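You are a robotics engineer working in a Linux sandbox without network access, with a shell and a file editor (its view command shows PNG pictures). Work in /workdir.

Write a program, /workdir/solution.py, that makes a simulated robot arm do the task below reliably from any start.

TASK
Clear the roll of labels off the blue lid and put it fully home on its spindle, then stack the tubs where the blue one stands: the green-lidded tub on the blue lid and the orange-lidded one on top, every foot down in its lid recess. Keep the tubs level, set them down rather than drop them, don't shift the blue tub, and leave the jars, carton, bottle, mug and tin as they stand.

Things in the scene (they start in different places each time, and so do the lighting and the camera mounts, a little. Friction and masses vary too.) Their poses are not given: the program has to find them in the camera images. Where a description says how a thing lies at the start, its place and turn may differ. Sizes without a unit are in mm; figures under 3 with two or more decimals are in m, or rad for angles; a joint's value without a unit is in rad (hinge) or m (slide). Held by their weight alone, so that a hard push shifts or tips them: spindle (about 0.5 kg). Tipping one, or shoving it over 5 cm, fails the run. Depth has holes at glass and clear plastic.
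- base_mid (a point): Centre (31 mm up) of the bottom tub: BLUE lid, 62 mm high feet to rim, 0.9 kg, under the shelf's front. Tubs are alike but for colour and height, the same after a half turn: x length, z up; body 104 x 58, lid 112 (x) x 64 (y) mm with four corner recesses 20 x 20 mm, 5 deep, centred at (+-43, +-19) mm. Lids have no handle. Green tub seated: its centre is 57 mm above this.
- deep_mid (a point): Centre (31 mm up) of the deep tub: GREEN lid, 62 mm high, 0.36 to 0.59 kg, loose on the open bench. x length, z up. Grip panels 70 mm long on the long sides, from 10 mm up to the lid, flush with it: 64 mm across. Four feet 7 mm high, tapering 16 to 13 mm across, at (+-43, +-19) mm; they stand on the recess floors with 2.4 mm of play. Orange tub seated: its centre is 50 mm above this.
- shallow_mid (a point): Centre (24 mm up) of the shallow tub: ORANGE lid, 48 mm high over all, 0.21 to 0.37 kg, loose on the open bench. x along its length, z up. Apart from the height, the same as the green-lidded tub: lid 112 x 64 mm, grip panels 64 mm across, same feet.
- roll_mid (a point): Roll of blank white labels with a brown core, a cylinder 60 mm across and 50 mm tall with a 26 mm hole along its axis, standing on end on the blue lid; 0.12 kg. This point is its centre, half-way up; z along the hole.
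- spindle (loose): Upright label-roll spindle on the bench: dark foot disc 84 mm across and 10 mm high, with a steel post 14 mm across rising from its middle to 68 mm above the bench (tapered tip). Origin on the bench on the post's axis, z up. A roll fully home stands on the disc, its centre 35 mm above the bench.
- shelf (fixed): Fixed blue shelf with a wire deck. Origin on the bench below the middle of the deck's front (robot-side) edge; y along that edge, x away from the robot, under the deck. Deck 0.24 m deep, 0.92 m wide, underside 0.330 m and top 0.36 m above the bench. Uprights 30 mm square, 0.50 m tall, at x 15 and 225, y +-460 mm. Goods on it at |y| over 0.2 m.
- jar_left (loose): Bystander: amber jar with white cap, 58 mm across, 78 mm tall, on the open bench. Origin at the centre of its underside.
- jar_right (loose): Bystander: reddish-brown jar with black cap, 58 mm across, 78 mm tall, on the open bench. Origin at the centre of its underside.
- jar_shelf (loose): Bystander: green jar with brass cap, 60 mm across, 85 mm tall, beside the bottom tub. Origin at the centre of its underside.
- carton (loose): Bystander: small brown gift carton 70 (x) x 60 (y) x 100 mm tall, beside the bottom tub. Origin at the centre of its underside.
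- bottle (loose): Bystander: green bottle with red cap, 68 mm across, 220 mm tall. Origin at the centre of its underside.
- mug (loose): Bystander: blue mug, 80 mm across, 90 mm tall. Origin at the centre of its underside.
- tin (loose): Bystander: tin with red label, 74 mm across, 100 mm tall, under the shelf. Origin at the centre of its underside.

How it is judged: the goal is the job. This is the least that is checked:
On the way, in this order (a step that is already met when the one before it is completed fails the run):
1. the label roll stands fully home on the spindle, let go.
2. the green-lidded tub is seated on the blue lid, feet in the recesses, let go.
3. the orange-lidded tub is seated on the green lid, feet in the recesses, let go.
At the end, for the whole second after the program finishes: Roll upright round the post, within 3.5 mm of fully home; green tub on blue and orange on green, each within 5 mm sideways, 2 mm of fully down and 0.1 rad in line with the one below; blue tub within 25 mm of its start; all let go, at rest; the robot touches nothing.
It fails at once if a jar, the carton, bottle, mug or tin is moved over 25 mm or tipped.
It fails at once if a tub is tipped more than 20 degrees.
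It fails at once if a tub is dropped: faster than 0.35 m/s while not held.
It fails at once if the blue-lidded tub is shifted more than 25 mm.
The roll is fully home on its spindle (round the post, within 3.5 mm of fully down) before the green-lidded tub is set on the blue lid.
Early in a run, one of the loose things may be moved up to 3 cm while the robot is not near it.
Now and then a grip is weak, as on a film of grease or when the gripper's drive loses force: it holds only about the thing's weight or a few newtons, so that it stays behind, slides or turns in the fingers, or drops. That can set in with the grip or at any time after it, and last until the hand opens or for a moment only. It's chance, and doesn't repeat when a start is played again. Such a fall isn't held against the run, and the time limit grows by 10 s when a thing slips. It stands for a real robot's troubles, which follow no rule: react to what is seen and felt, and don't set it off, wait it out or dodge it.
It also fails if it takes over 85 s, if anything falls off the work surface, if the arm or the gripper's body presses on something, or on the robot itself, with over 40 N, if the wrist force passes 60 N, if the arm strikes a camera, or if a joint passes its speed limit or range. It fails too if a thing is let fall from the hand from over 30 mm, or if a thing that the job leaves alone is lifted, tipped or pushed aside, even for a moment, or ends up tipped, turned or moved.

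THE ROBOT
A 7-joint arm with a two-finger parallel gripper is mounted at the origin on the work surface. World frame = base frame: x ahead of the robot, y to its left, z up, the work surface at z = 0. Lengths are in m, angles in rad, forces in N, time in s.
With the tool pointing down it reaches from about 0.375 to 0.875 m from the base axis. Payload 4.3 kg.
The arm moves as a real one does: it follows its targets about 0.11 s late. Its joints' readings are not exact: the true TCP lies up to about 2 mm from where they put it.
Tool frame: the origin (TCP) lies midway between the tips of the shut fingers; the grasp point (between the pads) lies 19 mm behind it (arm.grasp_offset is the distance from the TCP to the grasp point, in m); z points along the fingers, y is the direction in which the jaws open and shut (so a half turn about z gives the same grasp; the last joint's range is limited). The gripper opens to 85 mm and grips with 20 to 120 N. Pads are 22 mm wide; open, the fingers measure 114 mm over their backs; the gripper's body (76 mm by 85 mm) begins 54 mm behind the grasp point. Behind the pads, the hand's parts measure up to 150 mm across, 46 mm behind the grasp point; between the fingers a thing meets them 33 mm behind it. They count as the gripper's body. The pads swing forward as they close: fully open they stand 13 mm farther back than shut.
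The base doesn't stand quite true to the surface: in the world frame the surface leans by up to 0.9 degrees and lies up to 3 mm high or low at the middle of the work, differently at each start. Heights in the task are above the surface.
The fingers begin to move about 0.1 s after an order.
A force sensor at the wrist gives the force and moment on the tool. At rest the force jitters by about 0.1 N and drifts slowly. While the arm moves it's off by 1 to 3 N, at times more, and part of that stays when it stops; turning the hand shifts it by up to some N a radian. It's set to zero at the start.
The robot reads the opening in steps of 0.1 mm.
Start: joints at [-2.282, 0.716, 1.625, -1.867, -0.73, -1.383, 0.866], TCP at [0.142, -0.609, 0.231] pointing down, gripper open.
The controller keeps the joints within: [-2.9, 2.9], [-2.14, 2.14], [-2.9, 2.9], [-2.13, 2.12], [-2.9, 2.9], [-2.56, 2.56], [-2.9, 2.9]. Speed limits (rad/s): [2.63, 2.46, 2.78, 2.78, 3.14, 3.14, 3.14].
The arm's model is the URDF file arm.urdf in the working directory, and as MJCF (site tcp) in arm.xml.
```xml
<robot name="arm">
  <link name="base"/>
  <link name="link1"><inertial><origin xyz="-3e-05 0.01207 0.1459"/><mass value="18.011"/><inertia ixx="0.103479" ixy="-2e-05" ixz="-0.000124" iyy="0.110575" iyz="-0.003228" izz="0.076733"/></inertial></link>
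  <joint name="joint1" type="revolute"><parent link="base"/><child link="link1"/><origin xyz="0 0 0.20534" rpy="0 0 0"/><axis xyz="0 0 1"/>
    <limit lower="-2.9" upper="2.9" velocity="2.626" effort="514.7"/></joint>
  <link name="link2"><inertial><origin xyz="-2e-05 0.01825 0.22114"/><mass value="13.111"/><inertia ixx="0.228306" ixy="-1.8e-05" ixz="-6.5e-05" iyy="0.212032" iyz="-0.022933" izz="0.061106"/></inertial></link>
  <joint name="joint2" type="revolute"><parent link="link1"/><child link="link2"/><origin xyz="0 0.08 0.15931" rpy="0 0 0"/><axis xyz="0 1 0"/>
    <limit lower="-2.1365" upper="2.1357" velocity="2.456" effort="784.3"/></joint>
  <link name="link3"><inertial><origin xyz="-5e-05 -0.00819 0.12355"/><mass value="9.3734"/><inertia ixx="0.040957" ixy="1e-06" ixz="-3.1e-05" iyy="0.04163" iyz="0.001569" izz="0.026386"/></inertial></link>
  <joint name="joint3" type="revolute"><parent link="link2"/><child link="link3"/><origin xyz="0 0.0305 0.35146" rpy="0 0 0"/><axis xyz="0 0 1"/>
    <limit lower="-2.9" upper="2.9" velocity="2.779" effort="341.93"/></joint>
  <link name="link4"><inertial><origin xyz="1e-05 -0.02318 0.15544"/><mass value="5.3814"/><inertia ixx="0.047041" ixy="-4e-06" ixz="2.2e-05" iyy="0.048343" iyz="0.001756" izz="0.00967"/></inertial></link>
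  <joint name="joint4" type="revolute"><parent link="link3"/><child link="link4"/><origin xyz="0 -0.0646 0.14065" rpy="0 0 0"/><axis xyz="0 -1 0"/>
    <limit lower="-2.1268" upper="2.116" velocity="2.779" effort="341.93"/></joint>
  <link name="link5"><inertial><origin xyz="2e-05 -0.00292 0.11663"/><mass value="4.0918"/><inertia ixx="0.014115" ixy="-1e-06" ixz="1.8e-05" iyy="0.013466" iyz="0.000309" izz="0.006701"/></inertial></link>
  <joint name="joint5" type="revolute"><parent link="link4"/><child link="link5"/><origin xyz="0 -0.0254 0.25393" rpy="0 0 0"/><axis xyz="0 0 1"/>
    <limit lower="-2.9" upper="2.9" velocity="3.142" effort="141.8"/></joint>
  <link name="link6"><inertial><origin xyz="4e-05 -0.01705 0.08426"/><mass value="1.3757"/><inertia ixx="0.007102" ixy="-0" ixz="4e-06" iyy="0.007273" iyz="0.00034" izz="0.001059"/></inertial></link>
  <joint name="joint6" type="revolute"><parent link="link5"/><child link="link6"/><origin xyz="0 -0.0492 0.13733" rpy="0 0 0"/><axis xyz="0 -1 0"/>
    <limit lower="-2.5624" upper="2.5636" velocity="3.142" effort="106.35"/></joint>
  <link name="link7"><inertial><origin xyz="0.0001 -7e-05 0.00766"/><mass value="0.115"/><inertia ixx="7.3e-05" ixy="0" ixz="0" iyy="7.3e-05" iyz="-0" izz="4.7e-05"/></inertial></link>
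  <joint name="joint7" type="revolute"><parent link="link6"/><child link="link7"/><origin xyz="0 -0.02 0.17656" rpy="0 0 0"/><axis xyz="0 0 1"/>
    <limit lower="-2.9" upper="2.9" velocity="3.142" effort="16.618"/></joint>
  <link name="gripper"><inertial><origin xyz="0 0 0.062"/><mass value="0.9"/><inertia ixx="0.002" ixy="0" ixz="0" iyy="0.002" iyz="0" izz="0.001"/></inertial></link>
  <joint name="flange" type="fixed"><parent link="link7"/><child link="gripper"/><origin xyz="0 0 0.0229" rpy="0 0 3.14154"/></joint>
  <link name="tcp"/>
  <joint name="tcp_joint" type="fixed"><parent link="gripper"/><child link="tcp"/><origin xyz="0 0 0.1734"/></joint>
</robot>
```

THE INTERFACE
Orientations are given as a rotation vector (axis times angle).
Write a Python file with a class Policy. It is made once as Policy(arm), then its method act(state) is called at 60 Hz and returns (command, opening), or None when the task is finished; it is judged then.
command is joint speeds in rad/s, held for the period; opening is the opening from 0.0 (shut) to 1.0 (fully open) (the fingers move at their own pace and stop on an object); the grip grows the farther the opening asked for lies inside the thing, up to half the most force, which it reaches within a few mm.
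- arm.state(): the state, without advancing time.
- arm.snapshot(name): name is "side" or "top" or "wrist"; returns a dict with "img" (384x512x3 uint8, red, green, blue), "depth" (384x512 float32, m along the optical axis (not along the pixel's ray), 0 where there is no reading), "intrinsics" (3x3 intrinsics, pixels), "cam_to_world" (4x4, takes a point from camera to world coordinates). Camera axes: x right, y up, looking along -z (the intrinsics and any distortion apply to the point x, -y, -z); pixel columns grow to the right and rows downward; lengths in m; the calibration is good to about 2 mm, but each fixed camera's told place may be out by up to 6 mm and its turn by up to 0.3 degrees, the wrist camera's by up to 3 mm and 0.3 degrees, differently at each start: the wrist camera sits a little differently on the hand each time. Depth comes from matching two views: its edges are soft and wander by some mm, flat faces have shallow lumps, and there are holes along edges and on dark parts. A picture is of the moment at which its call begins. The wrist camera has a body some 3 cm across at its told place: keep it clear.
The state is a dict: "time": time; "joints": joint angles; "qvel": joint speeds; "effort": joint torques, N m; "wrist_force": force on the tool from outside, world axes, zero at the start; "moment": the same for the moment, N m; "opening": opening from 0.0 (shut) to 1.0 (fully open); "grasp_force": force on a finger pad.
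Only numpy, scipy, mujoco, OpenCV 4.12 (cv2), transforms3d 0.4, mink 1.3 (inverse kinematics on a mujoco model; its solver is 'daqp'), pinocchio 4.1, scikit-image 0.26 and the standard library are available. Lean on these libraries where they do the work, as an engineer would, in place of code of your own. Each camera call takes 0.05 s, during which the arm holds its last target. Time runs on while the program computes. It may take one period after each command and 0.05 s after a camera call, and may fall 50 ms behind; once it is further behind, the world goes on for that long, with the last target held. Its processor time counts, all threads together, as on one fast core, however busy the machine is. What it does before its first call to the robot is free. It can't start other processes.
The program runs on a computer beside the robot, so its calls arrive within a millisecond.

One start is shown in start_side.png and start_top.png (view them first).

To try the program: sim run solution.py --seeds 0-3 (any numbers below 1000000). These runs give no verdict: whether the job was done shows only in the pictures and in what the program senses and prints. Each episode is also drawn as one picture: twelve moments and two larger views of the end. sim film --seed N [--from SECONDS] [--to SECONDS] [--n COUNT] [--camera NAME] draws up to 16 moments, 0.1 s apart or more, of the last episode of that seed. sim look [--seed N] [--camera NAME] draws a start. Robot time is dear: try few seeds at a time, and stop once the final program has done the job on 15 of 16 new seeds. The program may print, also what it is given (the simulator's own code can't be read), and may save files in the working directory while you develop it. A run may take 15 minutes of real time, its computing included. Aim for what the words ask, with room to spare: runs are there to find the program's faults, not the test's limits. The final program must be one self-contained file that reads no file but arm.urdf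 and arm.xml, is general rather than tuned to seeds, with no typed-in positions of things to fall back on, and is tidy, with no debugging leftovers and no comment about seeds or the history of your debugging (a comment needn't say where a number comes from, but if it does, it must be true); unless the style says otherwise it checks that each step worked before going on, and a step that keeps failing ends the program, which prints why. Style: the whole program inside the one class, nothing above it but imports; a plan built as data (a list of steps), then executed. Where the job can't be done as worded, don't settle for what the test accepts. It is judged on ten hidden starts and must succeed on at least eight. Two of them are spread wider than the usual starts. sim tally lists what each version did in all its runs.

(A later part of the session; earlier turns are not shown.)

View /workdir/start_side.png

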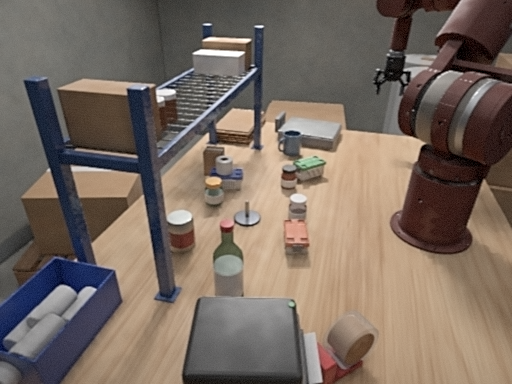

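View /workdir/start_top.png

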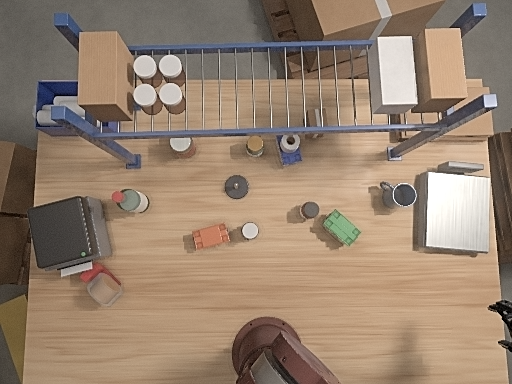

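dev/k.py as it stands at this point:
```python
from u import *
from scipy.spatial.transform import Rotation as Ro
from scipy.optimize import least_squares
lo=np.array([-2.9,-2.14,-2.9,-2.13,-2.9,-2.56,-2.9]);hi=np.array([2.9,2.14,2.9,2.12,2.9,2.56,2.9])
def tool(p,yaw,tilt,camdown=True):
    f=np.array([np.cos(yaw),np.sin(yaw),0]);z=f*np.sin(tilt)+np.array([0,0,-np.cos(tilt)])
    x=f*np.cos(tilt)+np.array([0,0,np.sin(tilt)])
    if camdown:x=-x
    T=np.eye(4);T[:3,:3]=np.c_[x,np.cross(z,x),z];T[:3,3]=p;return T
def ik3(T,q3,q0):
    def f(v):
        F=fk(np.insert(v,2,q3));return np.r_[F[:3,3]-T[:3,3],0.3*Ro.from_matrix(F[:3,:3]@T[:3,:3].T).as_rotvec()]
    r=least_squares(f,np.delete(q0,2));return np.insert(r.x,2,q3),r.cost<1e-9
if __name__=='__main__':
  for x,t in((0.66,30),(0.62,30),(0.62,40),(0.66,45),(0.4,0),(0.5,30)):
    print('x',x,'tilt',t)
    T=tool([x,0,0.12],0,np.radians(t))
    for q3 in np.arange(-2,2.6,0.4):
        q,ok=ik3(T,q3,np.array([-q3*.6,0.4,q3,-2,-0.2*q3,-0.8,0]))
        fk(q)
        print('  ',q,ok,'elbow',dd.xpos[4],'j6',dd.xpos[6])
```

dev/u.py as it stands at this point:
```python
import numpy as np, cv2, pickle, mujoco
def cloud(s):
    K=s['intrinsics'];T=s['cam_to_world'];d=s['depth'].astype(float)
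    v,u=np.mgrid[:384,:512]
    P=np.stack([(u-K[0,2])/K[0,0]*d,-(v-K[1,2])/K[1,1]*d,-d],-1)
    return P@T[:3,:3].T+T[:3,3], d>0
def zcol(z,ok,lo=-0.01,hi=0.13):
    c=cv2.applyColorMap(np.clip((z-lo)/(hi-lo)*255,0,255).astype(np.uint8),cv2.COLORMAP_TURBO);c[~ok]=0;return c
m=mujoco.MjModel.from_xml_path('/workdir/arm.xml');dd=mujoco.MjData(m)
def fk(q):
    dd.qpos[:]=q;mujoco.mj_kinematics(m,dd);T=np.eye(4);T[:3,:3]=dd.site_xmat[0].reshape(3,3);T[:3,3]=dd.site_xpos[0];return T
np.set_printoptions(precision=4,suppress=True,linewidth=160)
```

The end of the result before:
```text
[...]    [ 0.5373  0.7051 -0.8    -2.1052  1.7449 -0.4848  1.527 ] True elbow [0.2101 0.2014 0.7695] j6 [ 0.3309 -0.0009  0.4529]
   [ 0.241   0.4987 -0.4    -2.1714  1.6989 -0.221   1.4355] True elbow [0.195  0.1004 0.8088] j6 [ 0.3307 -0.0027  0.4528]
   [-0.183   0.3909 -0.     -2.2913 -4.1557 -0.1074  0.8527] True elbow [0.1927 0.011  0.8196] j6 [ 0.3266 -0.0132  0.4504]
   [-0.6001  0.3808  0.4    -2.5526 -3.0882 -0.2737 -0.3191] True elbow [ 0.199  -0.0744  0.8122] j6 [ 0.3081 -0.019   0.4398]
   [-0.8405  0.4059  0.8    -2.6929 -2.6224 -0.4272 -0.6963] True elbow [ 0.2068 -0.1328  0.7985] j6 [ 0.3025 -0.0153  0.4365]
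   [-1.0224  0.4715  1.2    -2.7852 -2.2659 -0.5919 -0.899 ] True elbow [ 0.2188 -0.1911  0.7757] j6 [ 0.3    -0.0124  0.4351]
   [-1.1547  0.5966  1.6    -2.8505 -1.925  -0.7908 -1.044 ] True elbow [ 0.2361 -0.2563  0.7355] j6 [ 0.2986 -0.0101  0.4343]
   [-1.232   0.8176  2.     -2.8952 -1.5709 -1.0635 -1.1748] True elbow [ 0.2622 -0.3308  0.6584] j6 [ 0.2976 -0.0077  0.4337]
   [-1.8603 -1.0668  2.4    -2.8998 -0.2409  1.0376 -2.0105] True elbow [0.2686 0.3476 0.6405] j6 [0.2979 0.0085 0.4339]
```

```bash
cd /workdir/dev; cat > k2.py <<'E'
from k import *
import time
jp=np.zeros((3,7));jr=np.zeros((3,7))
def ik(T,q):
    q=q.copy()
    for i in range(30):
        F=fk(q);mujoco.mj_comPos(m,dd);mujoco.mj_jacSite(m,dd,jp,jr,0)
        e=np.r_[T[:3,3]-F[:3,3],cv2.Rodrigues(T[:3,:3]@F[:3,:3].T)[0].ravel()]
        if np.abs(e).max()<1e-5:return q,True
        J=np.vstack([jp,jr]);J[:,2]=0
        q+=np.clip(J.T@np.linalg.solve(J@J.T+1e-5*np.eye(6),e),-.4,.4)
    return q,False
if __name__=='__main__':
 for q3 in (-1.2,):
  for br,q0 in (('A',np.array([.6,1.2,q3,-1.7,1.7,-.9,1.9])),('B',np.array([.6,1.2,q3,-1.7,-1.4,.9,-1.2]))):
    print('branch',br,q3)
    for x,t in ((0.62,35),(0.5,32),(0.43,32),(0.42,0)):
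      qq,_=ik(tool([x,0,0.04],0,np.radians(t)),q0)
      for sg in (1,-1):
        q=qq
        for yaw in range(0,140,15):
            q,ok=ik(tool([x,0,0.04],np.radians(sg*yaw),np.radians(t)),q)
            if yaw%45==0 and (yaw or sg>0): print(x,t,sg*yaw,q,ok, 'OK' if ((q>lo)&(q<hi)).all() else '--')
 import mink
 c=mink.Configuration(m);c.update(qq)
 ft=mink.FrameTask('tcp','site',1,1);pt=mink.PostureTask(m,np.array([0,0,1,0,0,0,0.]));pt.set_target(qq)
 T=tool([0.45,0,0.04],0,0.05)
 ft.set_target(mink.SE3.from_matrix(T))
 t=time.process_time()
 for i in range(300):
    v=mink.solve_ik(c,[ft,pt],1.,'daqp',1e-6,limits=[]);c.integrate_inplace(v,1.)
 print((time.process_time()-t)/300)
 t=time.process_time()
 for i in range(300): ik(T,qq)
 print((time.process_time()-t)/300)
E
python k2.py
```

```text
branch A -1.2
0.62 35 0 [ 0.6299  1.3803 -1.2    -1.8796  2.1656 -1.0276  1.6256] True OK
0.62 35 45 [ 0.2747  1.4208 -1.2    -1.6358  1.9559 -1.5358  0.939 ] True OK
0.62 35 90 [ 0.1059  1.4986 -1.2    -1.1451  1.6712 -1.7849  0.5648] True OK
0.62 35 135 [ 0.0623  1.5801 -1.2    -0.656   1.4144 -1.9363  0.2338] True OK
0.62 35 -45 [ 0.9311  1.5035 -1.2    -1.6345  1.4169 -0.5914  3.3152] True --
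0.62 35 -90 [ 0.8019  1.5868 -1.2    -1.2072  0.7962 -1.0643  4.6064] True --
0.62 35 -135 [ 0.4668  1.6255 -1.2    -0.7078  0.8137 -1.6415  5.3372] True --
0.5 32 0 [ 0.6567  1.3467 -1.2    -2.1475  2.1932 -1.1463  1.4295] True --
0.5 32 45 [ 0.2901  1.3923 -1.2    -1.9136  1.8999 -1.5824  0.6997] True OK
0.5 32 90 [ 0.1931  1.456  -1.2    -1.5048  1.5865 -1.7463  0.2919] True OK
0.5 32 135 [ 0.2399  1.5179 -1.2    -1.1601  1.3161 -1.8112 -0.0902] True OK
0.5 32 -45 [ 1.0512  1.449  -1.2    -1.9095  1.6225 -0.624   3.0607] True --
0.5 32 -90 [ 0.9735  1.5424 -1.2    -1.549   0.9549 -0.964   4.4282] True --
0.5 32 -135 [ 0.6841  1.5606 -1.2    -1.2001  0.8839 -1.4333  5.1403] True --
0.43 32 0 [ 0.6227  1.3685 -1.2    -2.333   2.2584 -1.292   1.247 ] True --
0.43 32 45 [ 0.236   1.4096 -1.2    -2.0764  1.8829 -1.6583  0.4941] True OK
0.43 32 90 [ 0.1964  1.4537 -1.2    -1.6829  1.5546 -1.7458  0.115 ] True OK
0.43 32 135 [ 0.2941  1.5045 -1.2    -1.3749  1.2883 -1.7638 -0.2462] True OK
0.43 32 -45 [ 1.1448  1.4416 -1.2    -2.0733  1.7536 -0.633   2.9347] True --
0.43 32 -90 [ 1.0835  1.5398 -1.2    -1.7192  1.0325 -0.9268  4.3598] True --
0.43 32 -135 [ 0.7882  1.5472 -1.2    -1.4097  0.9218 -1.36    5.0597] True --
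0.42 0 0 [ 0.6788  1.3148 -1.2    -1.823   1.3977 -1.1564  2.0822] True OK
0.42 0 45 [ 0.6788  1.3148 -1.2    -1.823   1.3976 -1.1564  1.2968] True OK
0.42 0 90 [ 0.6788  1.3148 -1.2    -1.823   1.3976 -1.1564  0.5114] True OK
0.42 0 135 [ 0.6788  1.3148 -1.2    -1.823   1.3976 -1.1564 -0.274 ] True OK
0.42 0 -45 [ 0.6788  1.3148 -1.2    -1.8231  1.3977 -1.1564  2.8675] True OK
0.42 0 -90 [ 0.6788  1.3148 -1.2    -1.8231  1.3977 -1.1564  3.6529] True --
0.42 0 -135 [ 0.6788  1.3148 -1.2    -1.8231  1.3977 -1.1564  4.4383] True --
branch B -1.2
0.62 35 0 [ 0.7139  1.6639 -1.2    -2.1658 -0.6484  1.3305 -1.6638] True --
0.62 35 45 [ 0.3236  1.5602 -1.2    -1.9683 -1.0545  1.7108 -2.4926] True OK
0.62 35 90 [ 0.1121  1.513  -1.2    -1.4966 -1.5358  1.8046 -2.9363] True --
0.62 35 135 [ 0.0437  1.5428 -1.2    -0.9862 -1.8767  1.887  -3.2598] True --
0.62 35 -45 [ 0.9419  1.5385 -1.2    -1.9756 -1.1966  0.639  -0.4227] True OK
0.62 35 -90 [ 0.7376  1.4347 -1.2    -1.4292 -2.3819  0.9342  1.2381] True OK
0.62 35 -135 [ 0.4089  1.5074 -1.2    -0.9205 -2.4283  1.542   1.9758] True OK
0.5 32 0 [ 0.7501  1.7639 -1.2    -2.4407 -0.6134  1.5917 -1.7615] True --
0.5 32 45 [ 0.3408  1.5581 -1.2    -2.2561 -1.1217  1.7934 -2.7404] True --
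0.5 32 90 [ 0.1911  1.4511 -1.2    -1.8541 -1.6219  1.7397 -3.2041] True --
0.5 32 135 [ 0.2107  1.4509 -1.2    -1.4808 -1.9601  1.7277 -3.5512] True --
0.5 32 -45 [ 1.0849  1.5793 -1.2    -2.2509 -1.0189  0.7954 -0.5766] True --
0.5 32 -90 [ 0.9114  1.3798 -1.2    -1.8143 -2.1901  0.8004  1.0183] True OK
0.5 32 -135 [ 0.6225  1.4173 -1.2    -1.4357 -2.3656  1.3031  1.7876] True OK
0.43 32 0 [ 0.7009  1.9622 -1.2    -2.6309 -0.5149  1.9195 -1.8155] True --
0.43 32 45 [ 0.2874  1.601  -1.2    -2.4248 -1.1658  1.9036 -2.9558] True --
0.43 32 90 [ 0.1897  1.4357 -1.2    -2.0302 -1.6635  1.7221 -3.3774] True --
0.43 32 135 [ 0.2591  1.4198 -1.2    -1.6915 -1.989   1.6606 -3.6919] True --
0.43 32 -45 [ 1.1932  1.6661 -1.2    -2.413  -0.9127  0.9195 -0.6119] True --
0.43 32 -90 [ 1.0237  1.372  -1.2    -2.0026 -2.086   0.7476  0.9258] True OK
0.43 32 -135 [ 0.7227  1.3864 -1.2    -1.6539 -2.3364  1.2101  1.7143] True OK
0.42 0 0 [ 0.6642  1.2722 -1.2    -2.1652 -1.6266  1.1022 -1.4312] True --
0.42 0 45 [ 0.6642  1.2722 -1.2    -2.1651 -1.6266  1.1022 -2.2165] True --
0.42 0 90 [ 0.6642  1.2722 -1.2    -2.1651 -1.6266  1.1022 -3.0019] True --
0.42 0 135 [ 0.6642  1.2722 -1.2    -2.1651 -1.6266  1.1022 -3.7873] True --
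0.42 0 -45 [ 0.6642  1.2723 -1.2    -2.1652 -1.6266  1.1022 -0.6458] True --
0.42 0 -90 [ 0.6642  1.2723 -1.2    -2.1652 -1.6266  1.1022  0.1396] True --
0.42 0 -135 [ 0.6642  1.2723 -1.2    -2.1652 -1.6266  1.1022  0.925 ] True --
0.00012393198999999984
0.00022911162333333346
```

```bash
cd /workdir/dev; cat > k3.py <<'E'
from k2 import *
q0=np.array([-2.282, 0.716, 1.625, -1.867, -0.73, -1.383, 0.866])
q1,ok=ik(tool([0.47,0,0.26],0,np.radians(10)),np.array([.6,1.2,-1.1,-1.7,1.7,-.9,1.9]));print(q1,ok)
for dip in (0,0.45):
  for s in np.linspace(0,1,11):
    q=q0+(q1-q0)*s;q[1]-=dip*4*s*(1-s);T=fk(q);print(round(s,1),T[:3,3],T[:3,2],'j6',dd.xpos[6],'elbow',dd.xpos[4])
E
python k3.py
```

```text
[ 0.7985  0.6985 -1.1    -1.7279  0.7783 -0.9996  2.5906] True
0.0 [ 0.1429 -0.6085  0.2312] [ 0.0006  0.     -1.    ] j6 [ 0.1518 -0.5907  0.6041] elbow [-0.1562 -0.356   0.6936]
0.1 [ 0.2239 -0.5157  0.1674] [-0.0531  0.1993 -0.9785] j6 [ 0.252  -0.5721  0.5354] elbow [-0.0564 -0.3782  0.6952]
0.2 [ 0.2752 -0.4184  0.1259] [-0.1405  0.3392 -0.9302] j6 [ 0.3359 -0.5275  0.4778] elbow [ 0.045  -0.3708  0.6998]
0.3 [ 0.3038 -0.3289  0.1022] [-0.2323  0.4156 -0.8794] j6 [ 0.3993 -0.4668  0.4358] elbow [ 0.1397 -0.3345  0.7072]
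0.4 [ 0.3185 -0.2535  0.0916] [-0.3075  0.4348 -0.8464] j6 [ 0.4429 -0.3989  0.4123] elbow [ 0.2196 -0.2722  0.7167]
0.5 [ 0.3282 -0.1943  0.0906] [-0.3528  0.4063 -0.8429] j6 [ 0.4702 -0.3291  0.4085] elbow [ 0.2776 -0.1891  0.7278]
0.6 [ 0.3402 -0.1497  0.0978] [-0.3582  0.339  -0.8699] j6 [ 0.4846 -0.2594  0.4241] elbow [ 0.3084 -0.0922  0.7397]
0.7 [ 0.36   -0.1151  0.1146] [-0.3135  0.2437 -0.9178] j6 [ 0.4881 -0.1894  0.4574] elbow [0.3084 0.0099 0.7515]
0.8 [ 0.3902 -0.0838  0.1443] [-0.2093  0.1375 -0.9681] j6 [ 0.4795 -0.1186  0.5052] elbow [0.2769 0.1076 0.7624]
0.9 [ 0.4292 -0.0477  0.1915] [-0.043   0.0463 -0.998 ] j6 [ 0.4563 -0.0483  0.5639] elbow [0.2162 0.1912 0.7716]
1.0 [0.47 0.   0.26] [ 0.1736  0.     -0.9848] j6 [0.4156 0.017  0.629 ] elbow [0.1319 0.2518 0.7785]
0.0 [ 0.1429 -0.6085  0.2312] [ 0.0006  0.     -1.    ] j6 [ 0.1518 -0.5907  0.6041] elbow [-0.1562 -0.356   0.6936]
0.1 [ 0.2134 -0.5403  0.2323] [-0.1159  0.0522 -0.9919] j6 [ 0.265  -0.5416  0.6021] elbow [-0.0336 -0.3247  0.7505]
0.2 [ 0.2703 -0.4699  0.2466] [-0.1668  0.0629 -0.984 ] j6 [ 0.3409 -0.4752  0.6133] elbow [ 0.0555 -0.2611  0.7896]
0.3 [ 0.3185 -0.3969  0.2631] [-0.1569  0.0669 -0.9853] j6 [ 0.3857 -0.4038  0.6303] elbow [ 0.1077 -0.1863  0.8145]
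0.4 [ 0.3581 -0.3225  0.2751] [-0.1069  0.0852 -0.9906] j6 [ 0.4071 -0.3365  0.645 ] elbow [ 0.1304 -0.1169  0.829 ]
0.5 [ 0.3887 -0.2498  0.2802] [-0.0433  0.1227 -0.9915] j6 [ 0.4143 -0.278   0.6516] elbow [ 0.1368 -0.0601  0.8363]
0.6 [ 0.4106 -0.1823  0.2779] [ 0.0112  0.1679 -0.9857] j6 [ 0.4163 -0.2278  0.6484] elbow [ 0.1393 -0.0139  0.8386]
0.7 [ 0.4255 -0.1234  0.2694] [ 0.0465  0.1982 -0.9791] j6 [ 0.4185 -0.1806  0.6383] elbow [0.1454 0.0305 0.8366]
0.8 [ 0.4369 -0.0752  0.2581] [ 0.0684  0.1888 -0.9796] j6 [ 0.422  -0.1292  0.6273] elbow [0.1539 0.0849 0.8289]
0.9 [ 0.4497 -0.0368  0.2512] [ 0.0992  0.1222 -0.9875] j6 [ 0.4236 -0.0658  0.6225] elbow [0.155  0.1585 0.8116]
1.0 [0.47 0.   0.26] [ 0.1736  0.     -0.9848] j6 [0.4156 0.017  0.629 ] elbow [0.1319 0.2518 0.7785]
```

```bash
cd /workdir; cat > dev/probe2.py <<'E'
import numpy as np, pickle, mujoco, cv2
class Policy:
    def __init__(s, arm):
        s.arm=arm; s.m=mujoco.MjModel.from_xml_path('arm.xml'); s.d=mujoco.MjData(s.m)
        s.g=s.run(); s.log=[]; s.snaps=[]; s.op=1.0
    def fk(s,q):
        s.d.qpos[:]=q;mujoco.mj_kinematics(s.m,s.d);T=np.eye(4);T[:3,:3]=s.d.site_xmat[0].reshape(3,3);T[:3,3]=s.d.site_xpos[0];return T
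    def tool(s,p):
        yaw,tilt=np.radians(p[3:5])
        f=np.array([np.cos(yaw),np.sin(yaw),0]);z=f*np.sin(tilt)+np.array([0,0,-np.cos(tilt)])
        x=-(f*np.cos(tilt)+np.array([0,0,np.sin(tilt)]))
        T=np.eye(4);T[:3,:3]=np.c_[x,np.cross(z,x),z];T[:3,3]=p[:3];return T
    def ik(s,T,q):
        q=q.copy();jp=np.zeros((3,7));jr=np.zeros((3,7))
        for i in range(30):
            F=s.fk(q);mujoco.mj_comPos(s.m,s.d);mujoco.mj_jacSite(s.m,s.d,jp,jr,0)
            e=np.r_[T[:3,3]-F[:3,3],cv2.Rodrigues(T[:3,:3]@F[:3,:3].T)[0].ravel()]
            if np.abs(e).max()<1e-5:break
            J=np.vstack([jp,jr]);J[:,2]=0
            q+=np.clip(J.T@np.linalg.solve(J@J.T+1e-5*np.eye(6),e),-.4,.4)
        return q
    def go(s,q):
        v=(q-s.q)*60;s.q=q.copy();yield v
    def wait(s,t):
        for i in range(int(t*60)): yield np.zeros(7)
    def mv(s,p,T):
        p=np.array(p,float);p0=s.p;n=int(T*60)
        for i in range(1,n+1):
            u=(1-np.cos(np.pi*i/n))/2
            yield from s.go(s.ik(s.tool(p0+(p-p0)*u),s.q))
        s.p=p
    def snap(s,tag,cams=('wrist','side','top')):
        yield from s.wait(0.4)
        d={c:s.arm.snapshot(c) for c in cams};d['st']=s.st;d['tag']=tag;d['q']=s.q.copy();s.snaps.append(d)
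        print(tag,round(s.st['time'],2),np.round(s.st['joints']-s.q,4),s.st['wrist_force'].round(2),s.st['opening'],s.st['grasp_force'])
    def run(s):
        s.q=q0=s.st['joints'].copy()
        s.p=np.array([.47,0,.26,0,10.]);q1=s.ik(s.tool(s.p),np.array([.8,.7,-1.1,-1.7,.8,-1,2.6]))
        for i in range(1,151):
            u=(1-np.cos(np.pi*i/150))/2;q=q0+(q1-q0)*u;q[1]-=1.8*u*(1-u);yield from s.go(q)
        yield from s.snap('ready')
        yield from s.mv([.59,.065,.19,0,32],1.3);yield from s.snap('blue')
        yield from s.mv([.64,.065,.15,0,32],.8);yield from s.snap('blue2')
        yield from s.mv([.55,.1,.19,0,32],.8)
        yield from s.mv([.475,.17,.13,90,32],1.8);yield from s.snap('spindle')
        yield from s.mv([.46,-.045,.13,0,0],1.8);yield from s.snap('green_vert')
        yield from s.mv([.42,-.175,.12,45,30],1.5);yield from s.snap('orange')
        yield from s.mv([.435,-.165,.075,40,30],.6);yield from s.snap('orange2')
        pickle.dump((s.snaps,s.log),open('data/m0.pkl','wb'))
    def act(s,st):
        s.st=st
        v=next(s.g,None)
        if v is None:return None
        s.log.append((st,s.q.copy()))
        return v,s.op
E
sim run dev/probe2.py --seeds 0; cd dev; python -c "
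from u import *
S,L=pickle.load(open('../data/m0.pkl','rb'))
r=[np.hstack([d['wrist']['img'][...,::-1],zcol(cloud(d['wrist'])[0][...,2],d['wrist']['depth']>0),d['side']['img'][...,::-1],d['top']['img'][...,::-1]]) for d in S]
cv2.imwrite('../pics/a.png',np.vstack(r[:4]));cv2.imwrite('../pics/b.png',np.vstack(r[4:]))"
```

View /workdir/pics/a.png

View /workdir/pics/b.png

```text
seed 0: ran (16.25 s)
  peaks (forces smoothed over 0.04 s; joint_speed as a share of its limit): {'wrist_N': 1.02, 'joint_speed': 0.74}
  printed:
    ready 2.9 [-0.0012 -0.0017 -0.0002 -0.0003 -0.0004 -0.0005 -0.0002] [ 2.91 -5.57  0.46] 1.000117096018735 0.0
    blue 4.75 [-0.0002  0.0008  0.0004  0.0011 -0.0003  0.0005  0.0003] [ 2.17 -5.53  2.02] 1.000117096018735 0.0
    blue2 6.1 [-0.0011 -0.0006  0.0005  0.0008 -0.0003  0.0001 -0.    ] [ 2.36 -4.72  1.6 ] 1.000117096018735 0.0
    spindle 9.25 [ 0.0002 -0.0005  0.0004 -0.0019  0.0003  0.0008  0.0002] [ 0.46 -0.77  2.07] 1.000117096018735 0.0
    green_vert 11.6 [-0.0005 -0.0024  0.0004 -0.0014  0.0004  0.001  -0.0003] [ 2.43 -5.13 -0.14] 1.000117096018735 0.0
    orange 13.65 [ 0.0005 -0.0005  0.0004  0.0004 -0.001   0.0006  0.0004] [ 2.43 -2.77  1.44] 1.000117096018735 0.0
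    orange2 14.8 [ 0.0014 -0.0012  0.0004  0.0012 -0.0003 -0.0008 -0.0004] [ 2.67 -2.86  1.72] 1.000117096018735 0.0
seed 0 drawn, picture: /workdir/pics/film_13_0.png
1 run
```

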